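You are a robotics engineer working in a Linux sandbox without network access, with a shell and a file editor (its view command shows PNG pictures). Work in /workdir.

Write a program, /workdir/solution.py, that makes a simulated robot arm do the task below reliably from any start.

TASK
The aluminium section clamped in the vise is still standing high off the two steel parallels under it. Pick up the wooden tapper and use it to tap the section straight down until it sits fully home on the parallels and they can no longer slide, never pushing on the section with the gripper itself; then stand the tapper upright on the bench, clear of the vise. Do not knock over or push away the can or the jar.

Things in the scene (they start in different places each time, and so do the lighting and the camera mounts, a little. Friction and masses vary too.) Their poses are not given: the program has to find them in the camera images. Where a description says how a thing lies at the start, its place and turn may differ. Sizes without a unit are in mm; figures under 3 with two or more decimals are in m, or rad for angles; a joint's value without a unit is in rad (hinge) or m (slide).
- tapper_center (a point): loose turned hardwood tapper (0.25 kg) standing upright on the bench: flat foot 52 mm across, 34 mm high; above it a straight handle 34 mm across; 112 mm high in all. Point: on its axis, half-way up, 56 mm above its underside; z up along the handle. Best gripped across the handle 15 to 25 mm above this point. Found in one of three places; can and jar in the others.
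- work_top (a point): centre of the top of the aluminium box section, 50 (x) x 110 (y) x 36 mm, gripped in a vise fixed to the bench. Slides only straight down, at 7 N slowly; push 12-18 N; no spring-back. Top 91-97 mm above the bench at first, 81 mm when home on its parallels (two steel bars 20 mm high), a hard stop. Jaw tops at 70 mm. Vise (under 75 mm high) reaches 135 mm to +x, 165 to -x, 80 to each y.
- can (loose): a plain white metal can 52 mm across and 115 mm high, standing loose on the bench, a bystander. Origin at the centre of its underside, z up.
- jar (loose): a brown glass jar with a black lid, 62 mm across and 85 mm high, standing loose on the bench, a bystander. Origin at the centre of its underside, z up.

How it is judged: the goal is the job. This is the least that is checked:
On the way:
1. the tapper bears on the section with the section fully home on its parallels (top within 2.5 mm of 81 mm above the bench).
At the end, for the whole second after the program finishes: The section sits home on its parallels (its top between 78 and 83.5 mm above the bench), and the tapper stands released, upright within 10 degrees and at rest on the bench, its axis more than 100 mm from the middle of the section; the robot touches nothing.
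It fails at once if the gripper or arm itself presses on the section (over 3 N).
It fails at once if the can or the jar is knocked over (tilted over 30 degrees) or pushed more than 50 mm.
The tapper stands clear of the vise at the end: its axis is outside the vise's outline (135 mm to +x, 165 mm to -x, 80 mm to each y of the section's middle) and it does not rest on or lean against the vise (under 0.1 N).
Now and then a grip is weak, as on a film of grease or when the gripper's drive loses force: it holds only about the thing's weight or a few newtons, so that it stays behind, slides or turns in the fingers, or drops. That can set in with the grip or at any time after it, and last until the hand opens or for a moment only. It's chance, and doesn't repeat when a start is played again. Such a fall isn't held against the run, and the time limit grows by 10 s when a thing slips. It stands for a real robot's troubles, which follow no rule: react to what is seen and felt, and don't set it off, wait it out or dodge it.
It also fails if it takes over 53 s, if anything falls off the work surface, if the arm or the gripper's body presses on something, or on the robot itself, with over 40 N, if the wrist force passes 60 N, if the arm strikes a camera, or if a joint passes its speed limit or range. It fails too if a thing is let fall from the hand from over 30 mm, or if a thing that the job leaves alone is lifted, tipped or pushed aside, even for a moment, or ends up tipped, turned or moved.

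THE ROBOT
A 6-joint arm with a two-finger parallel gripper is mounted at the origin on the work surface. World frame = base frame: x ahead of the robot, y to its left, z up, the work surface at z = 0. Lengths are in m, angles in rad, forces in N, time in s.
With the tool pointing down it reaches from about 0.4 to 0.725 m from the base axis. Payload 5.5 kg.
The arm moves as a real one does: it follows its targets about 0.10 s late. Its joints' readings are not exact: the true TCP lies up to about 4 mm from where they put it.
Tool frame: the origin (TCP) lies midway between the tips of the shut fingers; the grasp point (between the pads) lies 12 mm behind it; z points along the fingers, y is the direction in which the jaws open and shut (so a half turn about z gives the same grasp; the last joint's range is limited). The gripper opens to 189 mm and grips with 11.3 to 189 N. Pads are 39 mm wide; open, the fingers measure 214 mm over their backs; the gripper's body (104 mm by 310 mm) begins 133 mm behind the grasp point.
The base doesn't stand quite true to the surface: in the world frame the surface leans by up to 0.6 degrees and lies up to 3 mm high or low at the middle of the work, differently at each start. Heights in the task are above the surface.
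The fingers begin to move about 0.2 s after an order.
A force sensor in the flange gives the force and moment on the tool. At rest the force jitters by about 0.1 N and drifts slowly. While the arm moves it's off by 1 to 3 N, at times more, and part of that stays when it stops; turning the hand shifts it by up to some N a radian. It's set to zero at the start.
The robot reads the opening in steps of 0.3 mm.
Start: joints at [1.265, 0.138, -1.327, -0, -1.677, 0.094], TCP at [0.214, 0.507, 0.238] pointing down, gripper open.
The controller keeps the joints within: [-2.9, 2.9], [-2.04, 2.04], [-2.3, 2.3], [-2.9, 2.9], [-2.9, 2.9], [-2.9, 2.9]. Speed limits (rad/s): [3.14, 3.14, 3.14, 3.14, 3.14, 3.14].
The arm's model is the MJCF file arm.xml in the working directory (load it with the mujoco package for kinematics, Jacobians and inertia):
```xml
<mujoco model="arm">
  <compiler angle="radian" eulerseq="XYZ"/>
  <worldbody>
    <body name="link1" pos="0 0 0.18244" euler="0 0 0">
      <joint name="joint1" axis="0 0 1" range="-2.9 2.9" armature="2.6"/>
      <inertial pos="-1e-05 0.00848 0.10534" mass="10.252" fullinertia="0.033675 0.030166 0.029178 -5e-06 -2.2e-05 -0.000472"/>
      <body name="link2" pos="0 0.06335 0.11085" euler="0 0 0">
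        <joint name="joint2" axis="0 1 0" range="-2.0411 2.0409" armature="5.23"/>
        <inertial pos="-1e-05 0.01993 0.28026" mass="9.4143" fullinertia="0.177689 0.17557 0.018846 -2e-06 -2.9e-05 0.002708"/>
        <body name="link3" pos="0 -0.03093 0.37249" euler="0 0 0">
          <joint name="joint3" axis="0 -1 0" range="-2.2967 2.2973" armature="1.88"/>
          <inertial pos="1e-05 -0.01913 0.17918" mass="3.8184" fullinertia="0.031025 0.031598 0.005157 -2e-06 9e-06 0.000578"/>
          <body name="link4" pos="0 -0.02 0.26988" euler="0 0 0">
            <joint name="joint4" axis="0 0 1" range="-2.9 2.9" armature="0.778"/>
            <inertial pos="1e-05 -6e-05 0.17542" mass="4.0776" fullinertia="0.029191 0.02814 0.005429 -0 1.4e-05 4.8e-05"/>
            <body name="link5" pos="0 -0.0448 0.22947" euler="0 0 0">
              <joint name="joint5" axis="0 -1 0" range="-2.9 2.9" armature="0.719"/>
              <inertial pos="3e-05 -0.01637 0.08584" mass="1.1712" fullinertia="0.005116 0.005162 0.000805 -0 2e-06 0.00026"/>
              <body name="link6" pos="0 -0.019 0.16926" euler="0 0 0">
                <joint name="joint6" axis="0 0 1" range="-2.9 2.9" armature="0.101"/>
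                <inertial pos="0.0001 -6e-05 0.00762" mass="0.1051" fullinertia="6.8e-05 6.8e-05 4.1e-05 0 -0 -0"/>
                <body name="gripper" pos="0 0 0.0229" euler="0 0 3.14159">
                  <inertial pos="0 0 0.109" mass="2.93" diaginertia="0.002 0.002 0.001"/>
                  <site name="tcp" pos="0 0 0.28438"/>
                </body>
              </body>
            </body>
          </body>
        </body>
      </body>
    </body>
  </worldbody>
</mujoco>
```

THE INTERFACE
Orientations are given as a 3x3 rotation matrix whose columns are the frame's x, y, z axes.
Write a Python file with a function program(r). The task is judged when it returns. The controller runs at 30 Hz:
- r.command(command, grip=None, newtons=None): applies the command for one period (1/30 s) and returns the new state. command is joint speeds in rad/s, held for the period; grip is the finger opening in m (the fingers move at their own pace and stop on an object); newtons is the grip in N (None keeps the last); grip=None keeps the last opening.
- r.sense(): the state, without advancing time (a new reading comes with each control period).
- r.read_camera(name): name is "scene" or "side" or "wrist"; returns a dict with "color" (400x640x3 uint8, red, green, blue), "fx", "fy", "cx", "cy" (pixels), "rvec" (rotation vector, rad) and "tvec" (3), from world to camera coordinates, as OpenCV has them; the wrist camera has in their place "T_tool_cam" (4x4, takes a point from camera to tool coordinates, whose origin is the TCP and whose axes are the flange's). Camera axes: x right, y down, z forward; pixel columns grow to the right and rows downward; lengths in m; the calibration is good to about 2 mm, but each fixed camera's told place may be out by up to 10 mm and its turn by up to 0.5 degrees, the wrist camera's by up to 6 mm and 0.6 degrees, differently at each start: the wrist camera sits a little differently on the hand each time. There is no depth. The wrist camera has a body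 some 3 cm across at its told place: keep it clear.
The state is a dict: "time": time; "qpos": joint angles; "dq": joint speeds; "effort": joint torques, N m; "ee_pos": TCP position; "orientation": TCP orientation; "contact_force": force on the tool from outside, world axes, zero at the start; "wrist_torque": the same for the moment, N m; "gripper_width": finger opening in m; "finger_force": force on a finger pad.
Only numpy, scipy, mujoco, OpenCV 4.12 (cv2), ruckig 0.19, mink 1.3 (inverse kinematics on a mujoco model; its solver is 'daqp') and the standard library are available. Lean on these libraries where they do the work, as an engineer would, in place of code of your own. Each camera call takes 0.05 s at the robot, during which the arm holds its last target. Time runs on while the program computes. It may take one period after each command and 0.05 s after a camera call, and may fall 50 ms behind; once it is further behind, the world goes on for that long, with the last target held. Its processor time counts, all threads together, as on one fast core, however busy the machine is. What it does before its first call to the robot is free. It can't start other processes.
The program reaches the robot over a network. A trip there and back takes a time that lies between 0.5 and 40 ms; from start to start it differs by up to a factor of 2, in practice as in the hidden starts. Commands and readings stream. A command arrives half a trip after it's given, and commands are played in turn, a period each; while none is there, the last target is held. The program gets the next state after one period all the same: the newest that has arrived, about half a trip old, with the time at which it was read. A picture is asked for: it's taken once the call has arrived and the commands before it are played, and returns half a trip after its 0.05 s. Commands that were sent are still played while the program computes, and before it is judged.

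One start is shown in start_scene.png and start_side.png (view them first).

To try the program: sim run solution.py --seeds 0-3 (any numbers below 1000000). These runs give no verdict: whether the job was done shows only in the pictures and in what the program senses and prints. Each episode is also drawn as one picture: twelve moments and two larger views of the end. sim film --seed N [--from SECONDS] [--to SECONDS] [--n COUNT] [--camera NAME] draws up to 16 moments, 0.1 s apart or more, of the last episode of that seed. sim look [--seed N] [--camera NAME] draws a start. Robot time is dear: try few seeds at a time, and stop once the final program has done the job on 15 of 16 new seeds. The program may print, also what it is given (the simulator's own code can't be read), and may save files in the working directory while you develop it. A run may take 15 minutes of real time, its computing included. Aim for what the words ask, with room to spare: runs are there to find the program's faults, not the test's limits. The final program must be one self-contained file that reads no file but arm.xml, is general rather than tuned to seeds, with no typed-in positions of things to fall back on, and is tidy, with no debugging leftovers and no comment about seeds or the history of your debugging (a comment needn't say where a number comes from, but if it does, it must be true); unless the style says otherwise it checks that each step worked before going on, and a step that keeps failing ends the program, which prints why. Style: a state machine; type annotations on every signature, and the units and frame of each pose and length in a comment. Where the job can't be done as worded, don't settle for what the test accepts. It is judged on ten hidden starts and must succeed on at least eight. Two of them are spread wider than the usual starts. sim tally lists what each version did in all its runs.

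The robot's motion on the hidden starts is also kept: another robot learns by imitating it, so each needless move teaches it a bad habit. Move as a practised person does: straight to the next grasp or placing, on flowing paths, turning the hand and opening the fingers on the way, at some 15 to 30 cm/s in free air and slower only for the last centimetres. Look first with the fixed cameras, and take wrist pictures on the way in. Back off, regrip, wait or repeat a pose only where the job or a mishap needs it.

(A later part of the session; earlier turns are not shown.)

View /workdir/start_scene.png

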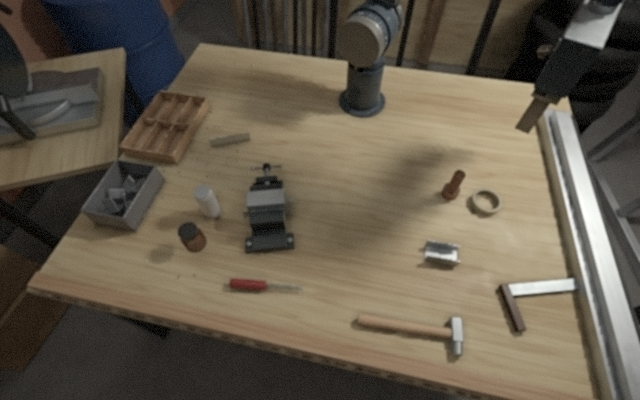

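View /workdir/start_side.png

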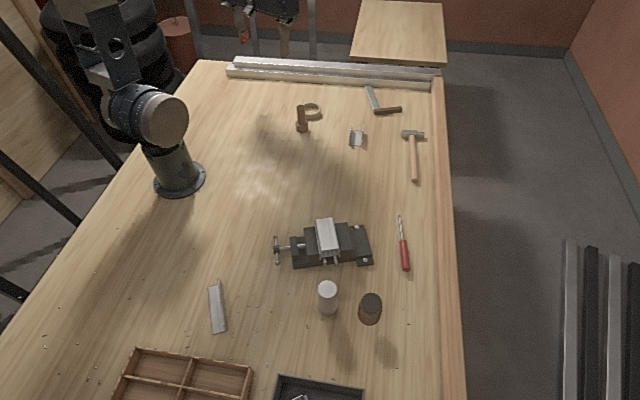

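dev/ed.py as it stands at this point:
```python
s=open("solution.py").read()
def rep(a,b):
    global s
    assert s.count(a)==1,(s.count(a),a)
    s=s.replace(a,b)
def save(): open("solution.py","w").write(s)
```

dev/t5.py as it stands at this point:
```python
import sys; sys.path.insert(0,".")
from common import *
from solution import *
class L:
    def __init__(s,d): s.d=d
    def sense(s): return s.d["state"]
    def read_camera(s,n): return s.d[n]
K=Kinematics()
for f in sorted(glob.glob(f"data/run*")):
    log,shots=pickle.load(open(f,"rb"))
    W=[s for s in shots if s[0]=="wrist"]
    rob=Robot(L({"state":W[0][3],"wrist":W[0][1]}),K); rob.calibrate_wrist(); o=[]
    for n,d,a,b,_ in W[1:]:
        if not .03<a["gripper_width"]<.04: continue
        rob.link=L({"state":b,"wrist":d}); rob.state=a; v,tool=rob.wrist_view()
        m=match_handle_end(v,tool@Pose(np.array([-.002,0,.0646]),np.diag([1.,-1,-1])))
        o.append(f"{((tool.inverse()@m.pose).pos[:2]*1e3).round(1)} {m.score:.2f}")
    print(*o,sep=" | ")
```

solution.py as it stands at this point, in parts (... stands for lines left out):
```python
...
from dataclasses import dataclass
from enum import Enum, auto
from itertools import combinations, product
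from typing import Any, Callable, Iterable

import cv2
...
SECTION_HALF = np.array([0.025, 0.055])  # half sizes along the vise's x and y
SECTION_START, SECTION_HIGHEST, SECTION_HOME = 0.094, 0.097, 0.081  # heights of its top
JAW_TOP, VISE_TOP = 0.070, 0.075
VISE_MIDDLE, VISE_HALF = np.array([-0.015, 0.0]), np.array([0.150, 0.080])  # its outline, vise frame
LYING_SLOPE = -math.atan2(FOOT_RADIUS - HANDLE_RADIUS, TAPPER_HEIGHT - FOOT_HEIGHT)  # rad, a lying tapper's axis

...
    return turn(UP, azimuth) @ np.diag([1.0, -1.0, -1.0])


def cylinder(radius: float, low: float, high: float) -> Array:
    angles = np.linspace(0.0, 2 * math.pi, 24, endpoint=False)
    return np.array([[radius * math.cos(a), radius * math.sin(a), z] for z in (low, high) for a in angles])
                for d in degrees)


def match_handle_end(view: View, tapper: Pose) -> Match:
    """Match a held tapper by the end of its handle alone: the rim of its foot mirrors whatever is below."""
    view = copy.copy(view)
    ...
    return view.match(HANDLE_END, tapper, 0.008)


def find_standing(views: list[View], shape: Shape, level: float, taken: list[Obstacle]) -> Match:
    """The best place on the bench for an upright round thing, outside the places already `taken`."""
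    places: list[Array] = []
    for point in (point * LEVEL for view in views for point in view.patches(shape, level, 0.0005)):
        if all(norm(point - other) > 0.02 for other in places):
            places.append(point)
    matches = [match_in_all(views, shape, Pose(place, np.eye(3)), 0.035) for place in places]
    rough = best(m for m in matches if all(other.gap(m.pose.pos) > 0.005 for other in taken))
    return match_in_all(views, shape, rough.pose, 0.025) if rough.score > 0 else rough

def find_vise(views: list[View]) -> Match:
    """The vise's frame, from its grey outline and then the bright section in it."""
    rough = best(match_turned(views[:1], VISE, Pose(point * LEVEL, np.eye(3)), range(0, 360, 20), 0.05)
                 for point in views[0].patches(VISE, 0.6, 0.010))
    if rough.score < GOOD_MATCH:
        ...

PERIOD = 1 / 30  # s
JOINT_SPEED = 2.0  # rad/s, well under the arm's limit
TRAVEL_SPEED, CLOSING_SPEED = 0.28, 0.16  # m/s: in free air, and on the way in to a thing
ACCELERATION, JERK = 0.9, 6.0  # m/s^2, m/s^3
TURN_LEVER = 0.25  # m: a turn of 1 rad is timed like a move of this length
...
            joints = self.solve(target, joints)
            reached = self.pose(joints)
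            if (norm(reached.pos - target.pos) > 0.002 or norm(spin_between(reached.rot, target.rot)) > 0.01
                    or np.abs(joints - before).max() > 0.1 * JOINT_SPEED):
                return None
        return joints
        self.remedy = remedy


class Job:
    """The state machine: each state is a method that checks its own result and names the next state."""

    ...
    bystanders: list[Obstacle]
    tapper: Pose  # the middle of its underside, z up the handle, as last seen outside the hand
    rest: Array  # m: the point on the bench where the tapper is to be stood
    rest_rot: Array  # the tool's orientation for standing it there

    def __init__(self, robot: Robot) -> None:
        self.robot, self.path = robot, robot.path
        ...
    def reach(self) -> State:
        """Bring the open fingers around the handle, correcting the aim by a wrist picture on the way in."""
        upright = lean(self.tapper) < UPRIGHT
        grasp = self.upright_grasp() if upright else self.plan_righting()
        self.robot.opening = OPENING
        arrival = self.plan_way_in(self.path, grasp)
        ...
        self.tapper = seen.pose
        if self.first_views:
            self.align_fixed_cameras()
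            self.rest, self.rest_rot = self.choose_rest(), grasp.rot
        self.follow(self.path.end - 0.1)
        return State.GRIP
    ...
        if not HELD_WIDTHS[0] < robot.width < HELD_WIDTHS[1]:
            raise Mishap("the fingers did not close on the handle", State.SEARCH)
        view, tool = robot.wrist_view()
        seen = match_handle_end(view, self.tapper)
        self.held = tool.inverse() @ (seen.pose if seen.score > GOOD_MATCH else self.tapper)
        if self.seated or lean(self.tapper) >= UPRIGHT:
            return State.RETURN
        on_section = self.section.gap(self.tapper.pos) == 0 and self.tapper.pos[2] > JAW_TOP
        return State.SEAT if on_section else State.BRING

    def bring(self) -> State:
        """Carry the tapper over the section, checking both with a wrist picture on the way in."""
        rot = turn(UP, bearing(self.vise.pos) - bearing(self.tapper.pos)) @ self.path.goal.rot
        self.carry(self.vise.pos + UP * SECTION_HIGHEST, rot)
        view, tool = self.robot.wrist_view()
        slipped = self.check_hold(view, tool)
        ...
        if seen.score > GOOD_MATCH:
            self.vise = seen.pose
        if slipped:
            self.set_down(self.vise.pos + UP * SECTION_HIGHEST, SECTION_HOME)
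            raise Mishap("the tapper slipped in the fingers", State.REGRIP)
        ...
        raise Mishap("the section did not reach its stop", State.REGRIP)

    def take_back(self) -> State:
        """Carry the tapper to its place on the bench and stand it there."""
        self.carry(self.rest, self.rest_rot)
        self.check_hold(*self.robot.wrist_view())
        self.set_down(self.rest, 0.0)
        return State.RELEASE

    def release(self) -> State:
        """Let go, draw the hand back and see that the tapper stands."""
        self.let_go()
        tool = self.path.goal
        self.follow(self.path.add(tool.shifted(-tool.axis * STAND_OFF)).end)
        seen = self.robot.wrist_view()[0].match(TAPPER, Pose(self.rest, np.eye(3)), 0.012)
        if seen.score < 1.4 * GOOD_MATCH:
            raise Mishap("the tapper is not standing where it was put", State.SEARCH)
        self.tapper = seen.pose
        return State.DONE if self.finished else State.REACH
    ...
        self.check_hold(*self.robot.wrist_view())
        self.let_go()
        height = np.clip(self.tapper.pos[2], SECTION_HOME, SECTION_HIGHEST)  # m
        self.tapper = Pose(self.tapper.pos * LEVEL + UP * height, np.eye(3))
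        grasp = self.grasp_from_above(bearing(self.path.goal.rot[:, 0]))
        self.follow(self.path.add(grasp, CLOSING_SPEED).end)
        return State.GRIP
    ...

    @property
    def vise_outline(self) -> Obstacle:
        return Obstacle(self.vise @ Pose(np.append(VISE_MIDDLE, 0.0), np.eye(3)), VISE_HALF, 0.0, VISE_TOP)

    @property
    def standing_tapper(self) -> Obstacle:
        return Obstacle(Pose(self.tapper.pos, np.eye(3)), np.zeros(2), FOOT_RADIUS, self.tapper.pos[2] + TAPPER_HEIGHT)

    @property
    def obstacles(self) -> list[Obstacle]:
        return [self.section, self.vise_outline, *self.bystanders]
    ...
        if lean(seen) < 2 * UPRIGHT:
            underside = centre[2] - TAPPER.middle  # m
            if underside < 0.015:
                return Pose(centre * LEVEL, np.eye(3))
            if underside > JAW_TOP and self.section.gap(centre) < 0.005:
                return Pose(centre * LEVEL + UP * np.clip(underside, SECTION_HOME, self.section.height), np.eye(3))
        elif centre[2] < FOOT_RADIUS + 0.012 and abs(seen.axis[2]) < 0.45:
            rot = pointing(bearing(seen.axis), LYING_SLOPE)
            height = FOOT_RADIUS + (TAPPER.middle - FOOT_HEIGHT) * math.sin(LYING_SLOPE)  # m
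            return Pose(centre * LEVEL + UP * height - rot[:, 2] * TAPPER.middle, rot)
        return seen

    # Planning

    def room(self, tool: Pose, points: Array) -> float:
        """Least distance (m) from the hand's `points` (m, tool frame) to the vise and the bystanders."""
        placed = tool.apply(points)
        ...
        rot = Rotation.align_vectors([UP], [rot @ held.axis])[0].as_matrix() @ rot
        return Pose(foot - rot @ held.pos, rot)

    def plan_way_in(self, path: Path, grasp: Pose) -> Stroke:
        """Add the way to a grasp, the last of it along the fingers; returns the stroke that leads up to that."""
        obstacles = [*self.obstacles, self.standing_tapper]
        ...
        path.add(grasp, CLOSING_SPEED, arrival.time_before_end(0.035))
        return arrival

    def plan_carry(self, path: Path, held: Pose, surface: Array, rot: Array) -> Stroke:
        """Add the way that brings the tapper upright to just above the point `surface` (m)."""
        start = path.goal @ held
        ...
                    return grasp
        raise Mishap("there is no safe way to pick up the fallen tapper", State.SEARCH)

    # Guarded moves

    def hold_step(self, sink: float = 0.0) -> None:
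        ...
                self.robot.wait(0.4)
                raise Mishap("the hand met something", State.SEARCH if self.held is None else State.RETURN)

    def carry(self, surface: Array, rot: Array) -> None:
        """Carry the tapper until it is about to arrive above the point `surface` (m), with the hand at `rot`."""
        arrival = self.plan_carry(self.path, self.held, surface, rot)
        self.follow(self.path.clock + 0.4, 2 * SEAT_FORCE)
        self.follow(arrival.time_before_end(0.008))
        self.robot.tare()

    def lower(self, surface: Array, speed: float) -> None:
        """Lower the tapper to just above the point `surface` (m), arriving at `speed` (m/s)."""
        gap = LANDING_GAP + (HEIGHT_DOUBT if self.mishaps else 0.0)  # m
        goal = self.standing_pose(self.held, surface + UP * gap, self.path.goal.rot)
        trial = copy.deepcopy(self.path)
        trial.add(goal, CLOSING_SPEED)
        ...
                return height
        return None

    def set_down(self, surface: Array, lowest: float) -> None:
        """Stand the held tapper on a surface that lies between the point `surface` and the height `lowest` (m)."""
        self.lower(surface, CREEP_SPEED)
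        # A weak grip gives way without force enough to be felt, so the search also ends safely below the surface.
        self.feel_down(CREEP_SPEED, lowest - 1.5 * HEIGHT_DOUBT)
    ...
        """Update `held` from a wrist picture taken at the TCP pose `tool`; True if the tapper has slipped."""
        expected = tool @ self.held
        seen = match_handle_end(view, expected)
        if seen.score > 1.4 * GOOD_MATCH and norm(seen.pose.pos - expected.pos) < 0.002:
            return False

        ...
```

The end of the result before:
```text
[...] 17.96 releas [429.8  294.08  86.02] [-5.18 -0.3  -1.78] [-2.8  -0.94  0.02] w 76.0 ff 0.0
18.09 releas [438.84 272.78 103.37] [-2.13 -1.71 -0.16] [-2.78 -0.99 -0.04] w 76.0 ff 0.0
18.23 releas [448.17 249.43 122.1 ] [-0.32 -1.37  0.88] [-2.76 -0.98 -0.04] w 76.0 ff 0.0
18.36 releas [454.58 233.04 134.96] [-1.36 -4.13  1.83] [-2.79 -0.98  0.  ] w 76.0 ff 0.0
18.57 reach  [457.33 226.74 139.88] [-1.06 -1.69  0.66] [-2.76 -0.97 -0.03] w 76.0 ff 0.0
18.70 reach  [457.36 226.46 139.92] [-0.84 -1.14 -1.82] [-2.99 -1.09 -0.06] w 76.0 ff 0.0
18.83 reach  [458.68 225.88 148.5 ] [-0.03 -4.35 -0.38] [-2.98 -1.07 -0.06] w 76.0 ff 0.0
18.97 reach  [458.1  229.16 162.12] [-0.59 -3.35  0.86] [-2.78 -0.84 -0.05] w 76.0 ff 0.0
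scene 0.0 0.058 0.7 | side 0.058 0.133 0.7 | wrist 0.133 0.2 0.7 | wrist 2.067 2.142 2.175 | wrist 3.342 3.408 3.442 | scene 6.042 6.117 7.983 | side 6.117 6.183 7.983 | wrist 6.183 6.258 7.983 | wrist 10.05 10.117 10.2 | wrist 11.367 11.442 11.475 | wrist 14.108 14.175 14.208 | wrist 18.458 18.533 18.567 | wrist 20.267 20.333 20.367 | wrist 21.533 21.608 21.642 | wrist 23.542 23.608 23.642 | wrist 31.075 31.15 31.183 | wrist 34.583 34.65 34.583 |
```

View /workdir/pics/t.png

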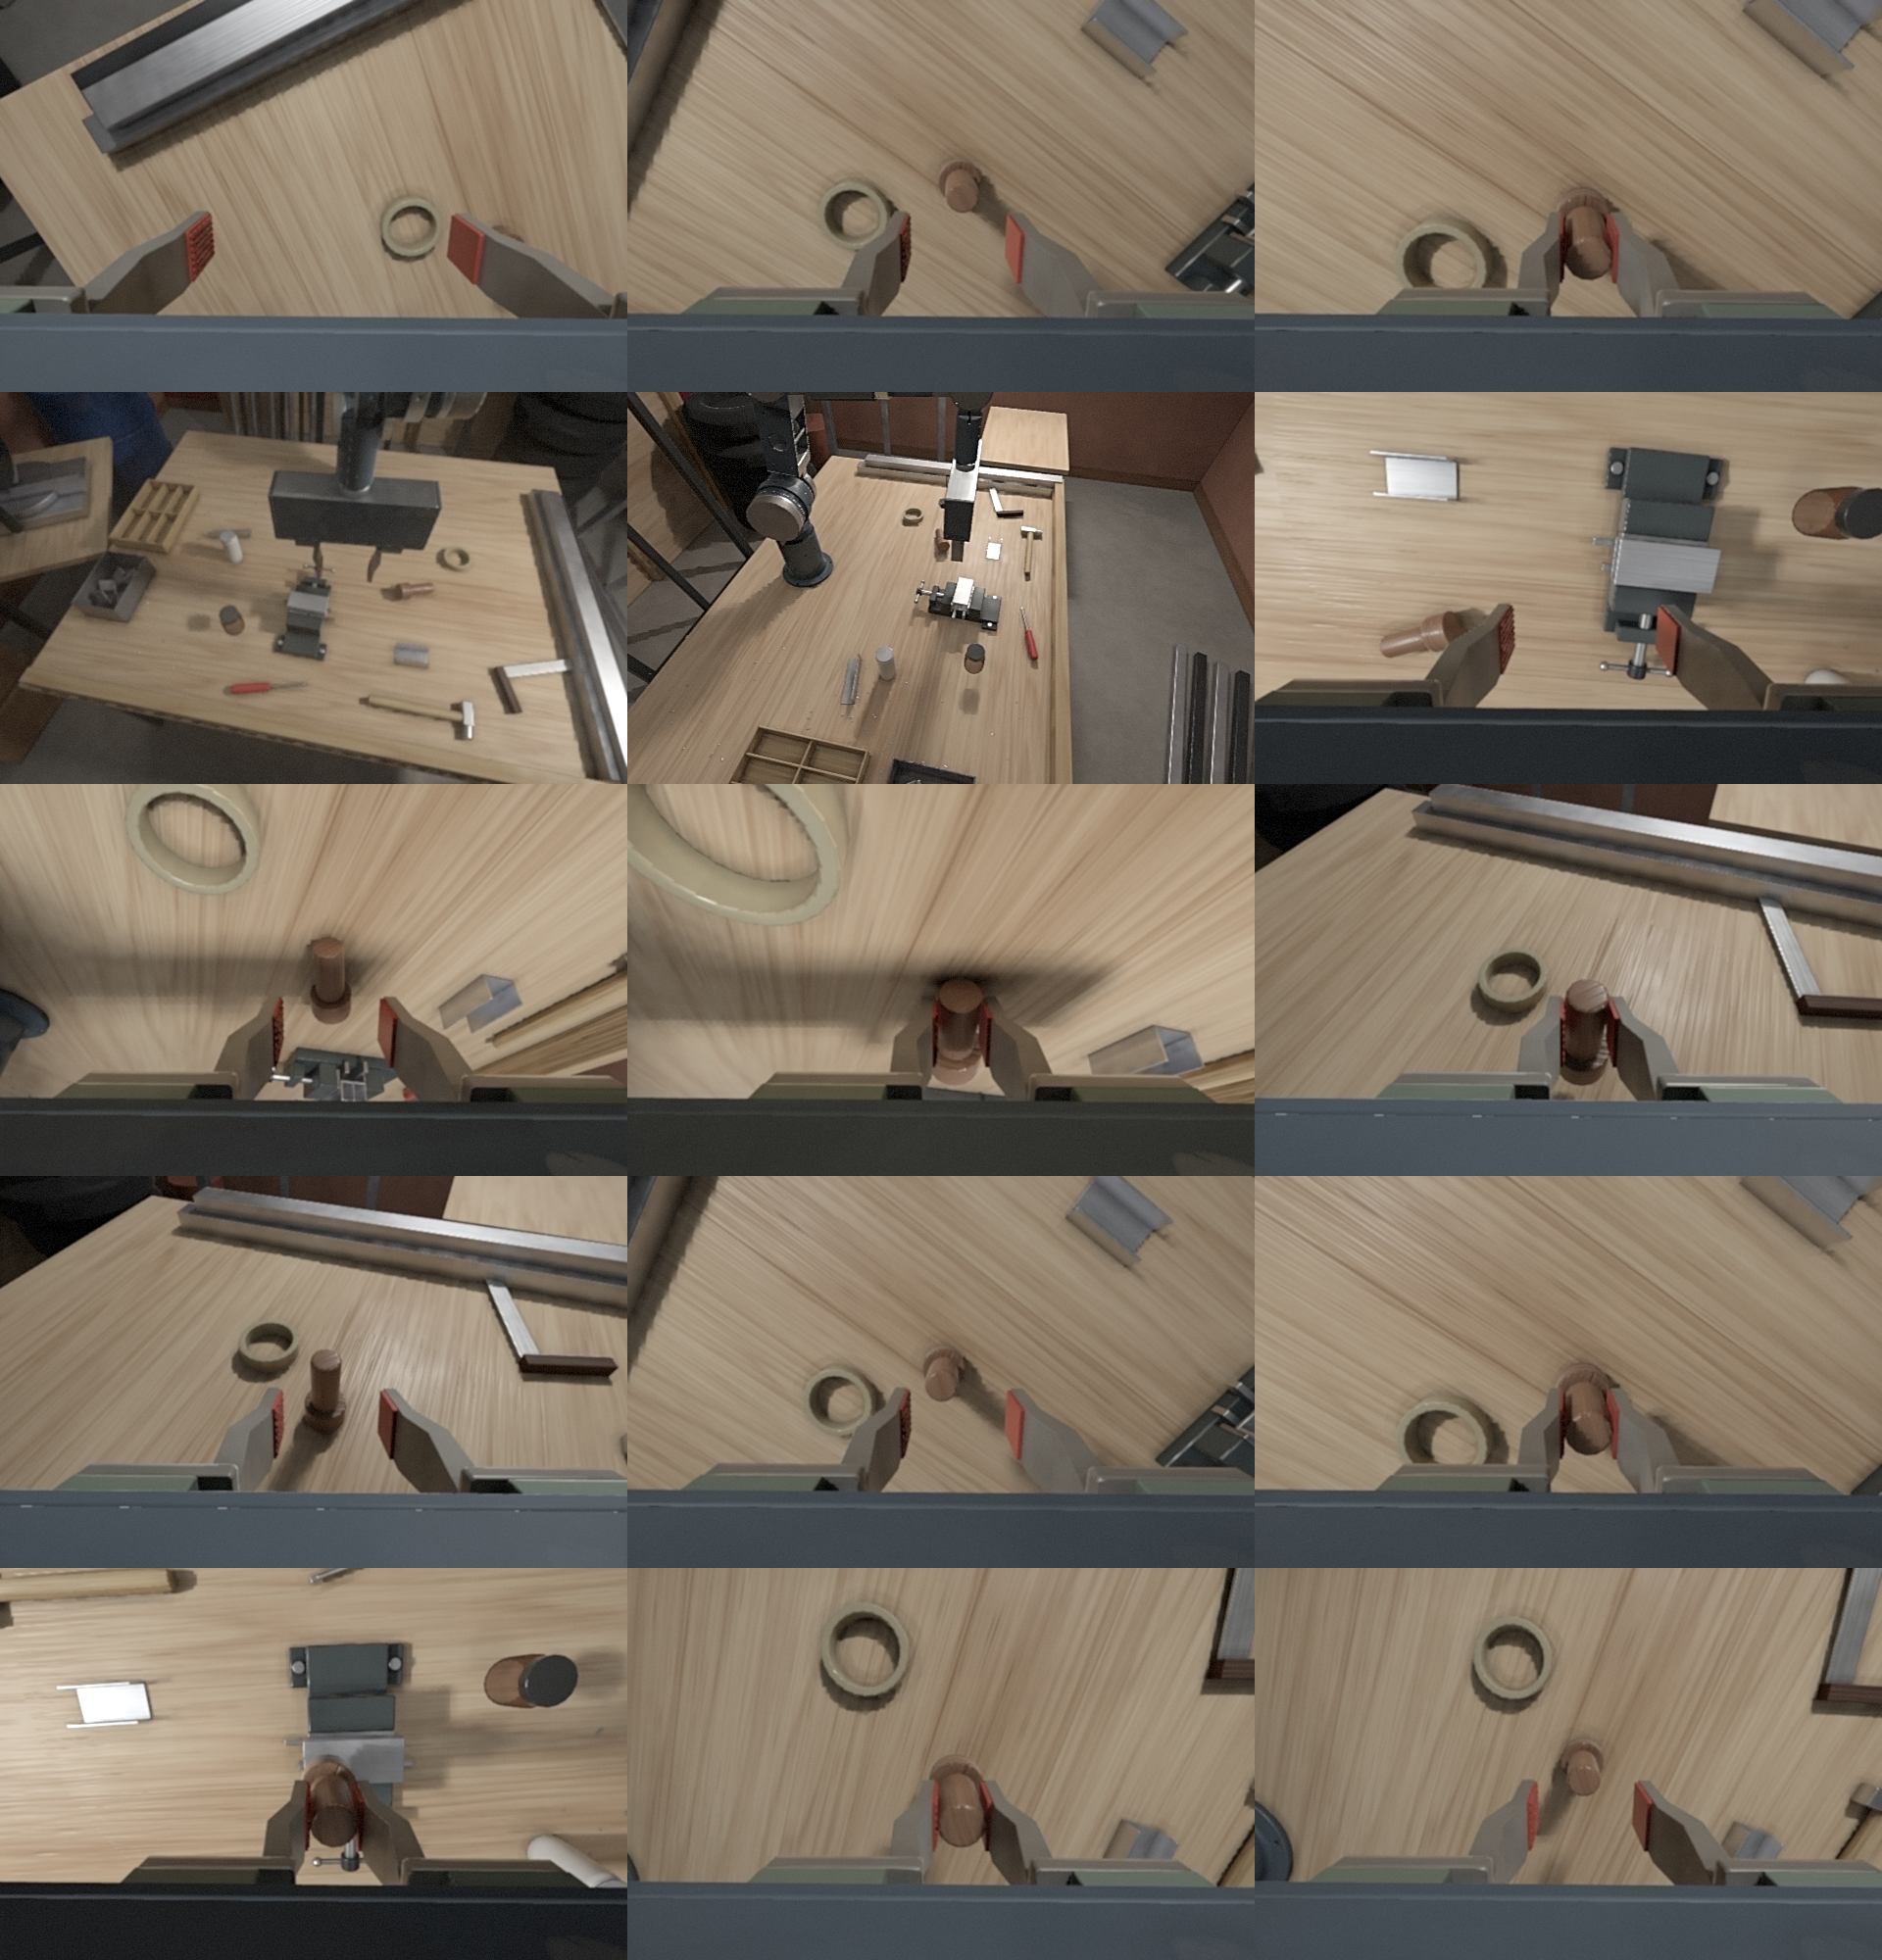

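```bash
cd /workdir; cat > dev/e3.py <<'E'
from ed import *
import ed
def cut(a,b,new):
    i=ed.s.index(a); j=ed.s.index(b,i); ed.s=ed.s[:i]+new+ed.s[j:]
cut("def match_handle_end(","def find_standing(",'''def match_held(view: View, tapper: Pose) -> Match:
    """Match a held tapper. Seen end-on, only the handle's end is used: the foot's rim mirrors what is below."""
    if unit(view.camera.pos - tapper.pos) @ tapper.axis < math.cos(0.45) or lean(tapper) > 0.45:
        return view.match(TAPPER, tapper, 0.008)
    view = copy.copy(view)
    view.clear = view.clear.copy()
    view.hide([TAPPER.parts[0][0]], tapper)
    return view.match(HANDLE_END, tapper, 0.008)


''')
ed.s=ed.s.replace("match_handle_end","match_held")
rep('''    if unit(view.camera.pos - tapper.pos) @ tapper.axis < math.cos(0.45) or lean(tapper) > 0.45:''','''    if lean(tapper) > 0.4 or -view.camera.axis @ tapper.axis < math.cos(0.5):''')
rep('''def cylinder(''','''def standing_at(point: Array) -> Pose:
    return Pose(point, np.eye(3))


def cylinder(''')
rep("or np.abs(joints - before).max() > 0.1 * JOINT_SPEED):","or np.abs(joints - before).max() > 0.1 * JOINT_SPEED or abs(joints[4]) > WRIST_BEND):")
rep("TRAVEL_SPEED, CLOSING","WRIST_BEND = 2.2  # rad at joint 5: any more could fold the gripper against the forearm\nTRAVEL_SPEED, CLOSING")
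rep('''    rest_rot: Array  # the tool's orientation for standing it there
''','''    spot: Pose  # the tapper's pose where it is next put down on the bench
    spot_rot: Array  # the tool's orientation for that
''')
rep("grasp = self.upright_grasp() if upright else self.plan_righting()","grasp = self.upright_grasp(self.tapper.pos) if upright else self.plan_pickup()")
rep("self.rest, self.rest_rot = self.choose_rest(), grasp.rot","self.rest = self.choose_rest()")
rep("self.carry(self.vise.pos + UP * SECTION_HIGHEST, rot)","self.carry(self.on_section, rot)")
ed.s=ed.s.replace("(self.vise.pos + UP * SECTION_HIGHEST, ","(self.on_section, ")
rep('''        on_section = self.section.gap(self.tapper.pos) == 0 and self.tapper.pos[2] > JAW_TOP
        return State.SEAT if on_section else State.BRING''','''        in_place = norm(self.tapper.pos - self.on_section.pos) < 0.025 and self.section.gap(self.tapper.pos) == 0
        return State.SEAT if in_place else State.BRING''')
rep('''        self.carry(self.rest, self.rest_rot)
        self.check_hold(*self.robot.wrist_view())
        self.set_down(self.rest, 0.0)
''','''        if lean(self.tapper) < UPRIGHT:
            self.spot, self.spot_rot = standing_at(self.rest), self.upright_grasp(self.rest).rot
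        self.carry(self.spot, self.spot_rot)
        self.check_hold(*self.robot.wrist_view())
        self.set_down(self.spot, self.spot.pos[2])
''')
rep('"""Carry the tapper to its place on the bench and stand it there."""','"""Carry the tapper to its place on the bench, or to where `plan_pickup` wants it, and put it down."""')
rep("Pose(self.rest, np.eye(3)), 0.012)","self.spot, 0.012)")
rep("and see that the tapper stands.","and see that the tapper stays as it was put.")
rep("is not standing where it was put","has not stayed where it was put")
rep('''        self.tapper = Pose(self.tapper.pos * LEVEL + UP * height, np.eye(3))
        grasp = self.grasp_from_above(bearing(self.path.goal.rot[:, 0]))''','''        self.tapper = standing_at(self.tapper.pos * LEVEL + UP * height)
        grasp = grasp_from_above(self.tapper.pos, bearing(self.path.goal.rot[:, 0]))''')
rep('''    @property
    def standing_tapper(self) -> Obstacle:
        return Obstacle(Pose(self.tapper.pos, np.eye(3)), np.zeros(2), FOOT_RADIUS, self.tapper.pos[2] + TAPPER_HEIGHT)
''','''    @property
    def vise_parts(self) -> list[Obstacle]:
        return [Obstacle(self.vise @ standing_at(solid.mean(0) * LEVEL), np.ptp(solid, axis=0)[:2] / 2, 0.0,
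                         solid[:, 2].max()) for solid, _ in VISE.parts]

    @property
    def on_section(self) -> Pose:
        """The tapper's pose on the middle of the section, with that as high as it can be."""
        return standing_at(self.vise.pos + UP * SECTION_HIGHEST)

    @property
    def standing_tapper(self) -> Obstacle:
        return Obstacle(standing_at(self.tapper.pos), np.zeros(2), FOOT_RADIUS, self.tapper.pos[2] + TAPPER_HEIGHT)
''')
rep("Pose(np.append(VISE_MIDDLE, 0.0), np.eye(3))","standing_at(VISE_MIDDLE)")
rep("np.array([-0.015, 0.0]), np","np.array([-0.015, 0.0, 0.0]), np")
rep("return Pose(centre * LEVEL, np.eye(3))","return standing_at(centre * LEVEL)")
rep("return Pose(centre * LEVEL + UP * np.clip(underside, SECTION_HOME, self.section.height), np.eye(3))","return standing_at(centre * LEVEL + UP * np.clip(underside, SECTION_HOME, self.section.height))")
cut("            rot = pointing(bearing(seen.axis), LYING_SLOPE)","        return seen\n","            return lying_at(centre, bearing(seen.axis))\n")
rep("Pose(place, np.eye(3)), 0.035","standing_at(place), 0.035")
rep("Pose(point * LEVEL, np.eye(3))","standing_at(point * LEVEL)")
rep('''class Job:''','''def lying_at(centre: Array, azimuth: float) -> Pose:
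    """The tapper lying on the bench with its middle over `centre` (m) and its handle at this bearing (rad)."""
    rot = pointing(azimuth, LYING_SLOPE)
    height = FOOT_RADIUS + (TAPPER.middle - FOOT_HEIGHT) * math.sin(LYING_SLOPE)  # m
    return Pose(centre * LEVEL + UP * height - rot[:, 2] * TAPPER.middle, rot)


def grasp_from_above(foot: Array, azimuth: float) -> Pose:
    """TCP pose on a tapper that stands on `foot` (m), with the tool's x axis at this bearing (rad)."""
    return Pose(foot + UP * (GRIP_HEIGHT - PAD_SETBACK), hand_down(azimuth))


def slanted_grasp(tapper: Pose, slant: float, flip: float) -> Pose:
    """TCP pose on a fallen tapper, leaning `slant` (rad) toward the handle's end and turned by `flip` (0 or pi)."""
    rot = pointing(bearing(-tapper.axis), slant - math.pi / 2) @ turn(UP, flip)
    handle = tapper.apply(UP * GRIP_HEIGHT)
    grasp = Pose(handle + rot[:, 2] * PAD_SETBACK, rot)
    lowest = grasp.apply(np.vstack(finger_solids(OPENING)))[:, 2].min()  # m
    too_deep = max(handle[2] - HANDLE_RADIUS + 0.002 - lowest, 0.0)  # m: the tips stay above what the handle lies on
    return grasp.shifted(-grasp.axis * too_deep / math.cos(slant))


def placing_pose(held: Pose, spot: Pose, rot: Array) -> Pose:
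    """TCP pose, turned least from `rot`, that puts a tapper `held` (tool frame) at `spot`."""
    rot = Rotation.align_vectors([spot.axis], [rot @ held.axis])[0].as_matrix() @ rot
    return Pose(spot.pos - rot @ held.pos, rot)


class Job:''')
cut("    def room(self","    def plan_way_in(",'''    def upright_grasp(self, foot: Array) -> Pose:
        """The pose on a tapper standing on `foot` (m) that turns the wrist least while leaving the fingers room."""
        fingers, tool = np.vstack(finger_solids(OPENING)), self.path.goal
        wanted = [(self.vise_outline, 0.010), *((other, 0.028) for other in (self.section, *self.bystanders))]  # m
        twist = bearing(tool.rot[:, 0]) - bearing(tool.pos)  # rad, from the arm's own direction
        twists = [math.remainder(twist + math.radians(d), 2 * math.pi) for d in sorted(range(-90, 91, 15), key=abs)]
        grasps = [grasp_from_above(foot, bearing(foot) + twist) for twist in twists if abs(twist) < 2.6]
        return max(grasps, key=lambda g: min(0.0, *(o.distance(g.apply(fingers)) - room for o, room in wanted)))

''')
cut("    def plan_carry(","    # Guarded moves",'''    def plan_carry(self, path: Path, held: Pose, spot: Pose, rot: Array) -> Stroke:
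        """Add the way that brings a tapper `held` (tool frame) to just above `spot`, with the hand near `rot`."""
        # Rising until the pads would be off the handle leaves a weakly gripped tapper standing, not dragged over.
        rise = TAPPER_HEIGHT - GRIP_HEIGHT + PAD_SETBACK + 0.006 if lean(path.goal @ held) < UPRIGHT else 0.15  # m
        return path.hop(placing_pose(held, spot.shifted(UP * HEADROOM), rot), self.obstacles, norm(held.pos), rise)

    def plan_pickup(self) -> Pose:
        """A grasp on the fallen tapper, with the `spot` to put it in: standing if possible, else lying better."""
        hand, kinematics = hand_points(OPENING), self.robot.kinematics

        def room(tool: Pose, obstacles: list[Obstacle]) -> float:  # m, also from the robot's own base
            points = tool.apply(hand)
            return min(np.linalg.norm(points[:, :2], axis=1).min() - 0.20, *(o.distance(points) for o in obstacles))

        half_way = lean(self.tapper) / 2  # rad: the slant that is the same at picking up and at standing
        for slants, placings in ((half_way * np.array([0.9, 0.7, 0.5]), self.ways_to_stand),
                                 (np.array([0.0, -0.3]), self.ways_to_lay)):
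            grasps = [slanted_grasp(self.tapper, slant, flip) for slant, flip in product(slants, (0.0, math.pi))]
            grasps.sort(key=lambda g: (-min(room(g, self.vise_parts + self.bystanders), 0.010),
                                       norm(spin_between(self.path.goal.rot, g.rot)) > 1.8))
            for grasp in (g for g in grasps if room(g, [self.section, *self.bystanders]) > 0.003):
                way_in = copy.deepcopy(self.path)
                self.plan_way_in(way_in, grasp)
                joints = kinematics.trace(way_in, self.robot.joints)
                if joints is None:
                    continue
                for spot, placed in (p for p in placings(grasp) if room(p[1], self.obstacles) > 0.015):
                    way_out = Path(grasp)
                    self.plan_carry(way_out, grasp.inverse() @ self.tapper, spot, placed.rot)
                    way_out.add(placed, CLOSING_SPEED, way_out.end)
                    way_out.add(placed.shifted(-placed.axis * STAND_OFF), start=way_out.end)
                    if kinematics.trace(way_out, joints) is not None:
                        self.spot, self.spot_rot = spot, placed.rot
                        return grasp
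        raise Mishap("there is no safe way to pick up the fallen tapper", State.SEARCH)

    def ways_to_stand(self, grasp: Pose) -> Iterator[tuple[Pose, Pose]]:
        """Poses of the tapper and the TCP for standing it in its place after this grasp, least turning first."""
        spot = standing_at(self.rest)
        righted = placing_pose(grasp.inverse() @ self.tapper, spot, grasp.rot)
        for degrees in sorted(range(-180, 180, 30), key=abs):
            yield spot, righted.turned(turn(UP, math.radians(degrees)), self.rest)

    def ways_to_lay(self, grasp: Pose) -> Iterator[tuple[Pose, Pose]]:
        """The same for laying it on the bench with the handle turned to where a slanting hand can reach it."""
        body = np.vstack([solid for solid, _ in TAPPER.parts])
        for centre, degrees in product((TAPPER.centre(self.tapper), self.rest), sorted(range(-180, 180, 30), key=abs)):
            spot = lying_at(centre, bearing(self.tapper.axis) + math.radians(degrees))
            wrist = norm((centre + 0.36 * spot.axis)[:2])  # m from the base axis, at the slanting grasp
            if 0.42 < wrist < 0.68 and all(o.distance(spot.apply(body)) > 0.025 for o in self.obstacles):
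                yield spot, placing_pose(grasp.inverse() @ self.tapper, spot,
                                         turn(UP, math.radians(degrees)) @ grasp.rot)

''')
rep("Callable, Iterable","Callable, Iterable, Iterator")
cut("    def carry(self","        self.follow(self.path.clock + 0.4",'''    def carry(self, spot: Pose, rot: Array) -> None:
        """Carry the tapper until it is about to arrive above `spot`, with the hand at `rot`."""
        arrival = self.plan_carry(self.path, self.held, spot, rot)
''')
rep('''    def lower(self, surface: Array, speed: float) -> None:
        """Lower the tapper to just above the point `surface` (m), arriving at `speed` (m/s)."""''','''    def lower(self, spot: Pose, speed: float) -> None:
        """Lower the tapper to just above `spot`, arriving at `speed` (m/s)."""''')
rep("self.standing_pose(self.held, surface + UP * gap,","placing_pose(self.held, spot.shifted(UP * gap),")
rep('''    def set_down(self, surface: Array, lowest: float) -> None:
        """Stand the held tapper on a surface that lies between the point `surface` and the height `lowest` (m)."""
        self.lower(surface,''','''    def set_down(self, spot: Pose, lowest: float) -> None:
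        """Put the held tapper down at `spot`, or below it as far as the height `lowest` (m)."""
        self.lower(spot,''')
rep('''        if seen.score > 1.4 * GOOD_MATCH and norm(seen.pose.pos - expected.pos) < 0.002:''','''        shift = norm(np.cross(seen.pose.pos - expected.pos, view.camera.axis))  # m, across the line of sight
        if seen.score > 1.4 * GOOD_MATCH and shift < (0.002 if lean(self.tapper) < UPRIGHT else 0.004):''')
save()
E
python3 dev/e3.py; python3 dev/t5.py | head -4
cat > dev/mk.sh <<'E'
(cat solution.py dev/trace.py dev/rec.py; echo "DROP_TAG,DROP_AT,DROP_N,DROP_W=$1"; cat dev/drop.py) > dev/xd.py
E
sh dev/mk.sh '"bring",27,8,.05'; sim run dev/xd.py --seeds 30 | grep -v "^        "
sh dev/mk.sh '"take_b",20,8,.05'; sim run dev/xd.py --seeds 32,33| grep -v "^        "
```

```text
seed 30: stopped at 53.00 s: out of time (53.0 s, 2.1 s of it while the program computed)
  peaks (forces smoothed over 0.04 s; joint_speed as a share of its limit): {'wrist_N': 16.35, 'joint_speed': 0.47}
  printed:
      survey 0.0-0.2  tapper [ 626. -316.    0.] ax [0. 0. 1.]
      reach 0.2-5.0  tapper [ 628. -317.    0.] ax [0. 0. 1.]
      grip 5.0-5.6 held [-2.7  0.2 64.9] foot -0.0 F [ 2.4 -1.2  1.2] 
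      bring 5.6-7.4  
    7.4 s, BRING: the tapper has left the fingers
      search 7.6-8.8  tapper [ 569. -254.   30.] ax [ 0.99 -0.12 -0.11]
      reach 8.8-11.9  tapper [ 571. -254.   30.] ax [ 0.99 -0.12 -0.11]
      grip 11.9-12.4 held [-80.9   0.8 -20.3] foot 29.9 F [-0.5 -0.4 -0.4] 
      take_back 12.4-18.4 held [-80.9   0.8 -20.3] foot 30.2 F [-1.7 -0.8  4.2] 
      release 18.4-19.7  tapper [ 663. -246.   30.] ax [-0.92 -0.38 -0.11]
      reach 19.7-21.7  tapper [ 661. -247.   30.] ax [-0.92 -0.38 -0.11]
      grip 21.7-22.3 held [-79.3  -0.9 -20.1] foot 29.9 F [ 0.3 -0.7  1.9] 
      take_back 22.3-26.3 held [-79.3  -0.9 -20.1] foot 29.9 F [-1.4 -0.4  3.8] 
      release 26.3-27.6  tapper [ 662. -247.   30.] ax [-0.92 -0.38 -0.11]
      reach 27.6-31.9  tapper [ 657. -243.   30.] ax [-0.89 -0.45 -0.11]
      grip 31.9-32.5 held [71.7  0.3 16.1] foot 29.9 F [0.2 4.1 0.8] 
      take_back 32.5-39.7 held [63.3  0.3 45.2] foot -2.5 F [-0.6 -0.7  3.3] 
      release 39.7-40.9  tapper [ 613. -337.    0.] ax [0. 0. 1.]
      reach 40.9-42.8  tapper [ 612. -343.    0.] ax [0. 0. 1.]
      grip 42.8-43.3 held [-2.5 -0.7 64.7] foot -0.0 F [ 0.8 -1.  -0.2] 
      bring 43.3-45.3 held [-2.5 -0.7 64.7] foot 113.1 F [-0.   1.9 -1.5] 
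      tap 45.3-46.6 held [-2.5 -0.7 64.7] foot 91.8 F [-0.1  2.2 -1.4] 
      tap 46.6-47.1 held [-2.5 -0.7 64.7] foot 89.5 F [ 0.1  2.5 -0.1] 
      seat 47.1-48.7 held [-2.5 -0.7 64.7] foot 79.6 F [-1.8  3.  17.1] 
      take_back 48.7-52.8 held [-2.5 -0.7 64.7] foot -0.2 F [-0.3  0.8  3. ] 
      release 52.8-53.0  tapper [ 629. -317.   -0.] ax [-0.  0.  1.]
    data/run_1799222317153676234.pkl
seed 30 drawn, picture: /workdir/pics/film_28_30.png
1 run
seed 32: ran (23.87 s, 1.48 s of it while the program computed)
  peaks (forces smoothed over 0.04 s; joint_speed as a share of its limit): {'wrist_N': 13.93, 'joint_speed': 0.21}
  printed:
      survey 0.0-0.2  tapper [ 589. -202.    0.] ax [0. 0. 1.]
      reach 0.2-4.6  tapper [ 593. -207.    0.] ax [0. 0. 1.]
      grip 4.6-5.2 held [-4.2  1.5 64.5] foot -0.0 F [-1.4  2.9 -0. ] 
      bring 5.2-6.9 held [-4.2  1.5 64.5] foot 109.5 F [ 0.5  1.3 -1.4] 
      tap 6.9-7.9 held [-4.2  1.5 64.5] foot 94.8 F [-0.6  0.2 -0.2] 
      tap 7.9-9.3 held [-4.2  1.5 64.5] foot 91.9 F [0.1 0.2 0.1] 
      seat 9.3-11.3 held [-4.2  1.5 64.5] foot 81.1 F [-0.6  1.8 16.6] 
      take_back 11.3-12.6  
    12.6 s, RETURN: the tapper has left the fingers
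      search 12.8-14.3  tapper [601. -53.  81.] ax [0. 0. 1.]
      reach 14.3-16.9  tapper [603. -48.  81.] ax [0. 0. 1.]
      grip 16.9-17.5 held [-3.3 -0.5 65.6] foot 81.0 F [-0.3 -1.1 -2.2] 
      take_back 17.5-21.3 held [-3.3 -0.5 65.6] foot -0.2 F [-0.8  0.6  3.9] 
      release 21.3-22.6  tapper [ 596. -210.   -0.] ax [0. 0. 1.]
    The section is home and the tapper stands on the bench.
    data/run_1799222346222071749.pkl
seed 33: ran (34.45 s, 5.0 s of it while the program computed)
  peaks (forces smoothed over 0.04 s; joint_speed as a share of its limit): {'wrist_N': 14.13, 'joint_speed': 0.28}
  printed:
      survey 0.0-0.2  tapper [495. 259.   0.] ax [0. 0. 1.]
      reach 0.2-3.0  tapper [500. 264.   0.] ax [0. 0. 1.]
      grip 3.0-3.6 held [-2.4  1.6 64.5] foot -0.0 F [ 1.1 -1.2 -1.5] 
      bring 3.6-5.8 held [-2.4  1.6 64.5] foot 109.4 F [ 0.9 -1.3 -1.9] 
      tap 5.8-6.8 held [-2.4  1.6 64.5] foot 95.3 F [ 0.4 -1.5 -0.4] 
      tap 6.8-8.2 held [-2.4  1.6 64.5] foot 92.7 F [ 0.6 -1.2 -1.3] 
      seat 8.2-10.3 held [-2.4  1.6 64.5] foot 81.6 F [ 0.1  1.  16.1] 
      take_back 10.3-11.5  
    11.5 s, RETURN: the tapper has left the fingers
      search 11.7-12.8  tapper [571.  33.  56.] ax [ 0.25  0.91 -0.32]
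      reach 12.8-15.8  tapper [569.  61.  56.] ax [ 0.31  0.89 -0.32]
      grip 15.8-16.5  
    16.5 s, GRIP: the fingers did not close on the handle
      search 16.7-18.6  tapper [543.  38.  44.] ax [ 0.39  0.91 -0.12]
      reach 18.6-21.2  tapper [542.  53.  44.] ax [ 0.39  0.91 -0.12]
      grip 21.2-21.9  
    21.9 s, GRIP: the fingers did not close on the handle
      search 22.1-24.0  tapper [547.  27.  54.] ax [ 0.41  0.88 -0.25]
      reach 24.0-26.7  tapper [547.  44.  54.] ax [ 0.41  0.88 -0.25]
      grip 26.7-27.4  
    27.4 s, GRIP: the fingers did not close on the handle
      search 27.6-29.5  tapper [548.  24.  56.] ax [ 0.47  0.86 -0.22]
      reach 29.5-32.3  tapper [549.  44.  56.] ax [ 0.47  0.86 -0.22]
      grip 32.3-32.9  
    32.9 s, GRIP: the fingers did not close on the handle
    Giving up: GRIP keeps failing.
    data/run_1799222359388120458.pkl
seed 32 drawn, picture: /workdir/pics/film_30_32.png
seed 33 drawn, picture: /workdir/pics/film_30_33.png
2 run
Traceback (most recent call last):
  File "/workdir/dev/t5.py", line 16, in <module>
    m=match_handle_end(v,tool@Pose(np.array([-.002,0,.0646]),np.diag([1.,-1,-1])))
      ^^^^^^^^^^^^^^^^
NameError: name 'match_handle_end' is not defined
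```

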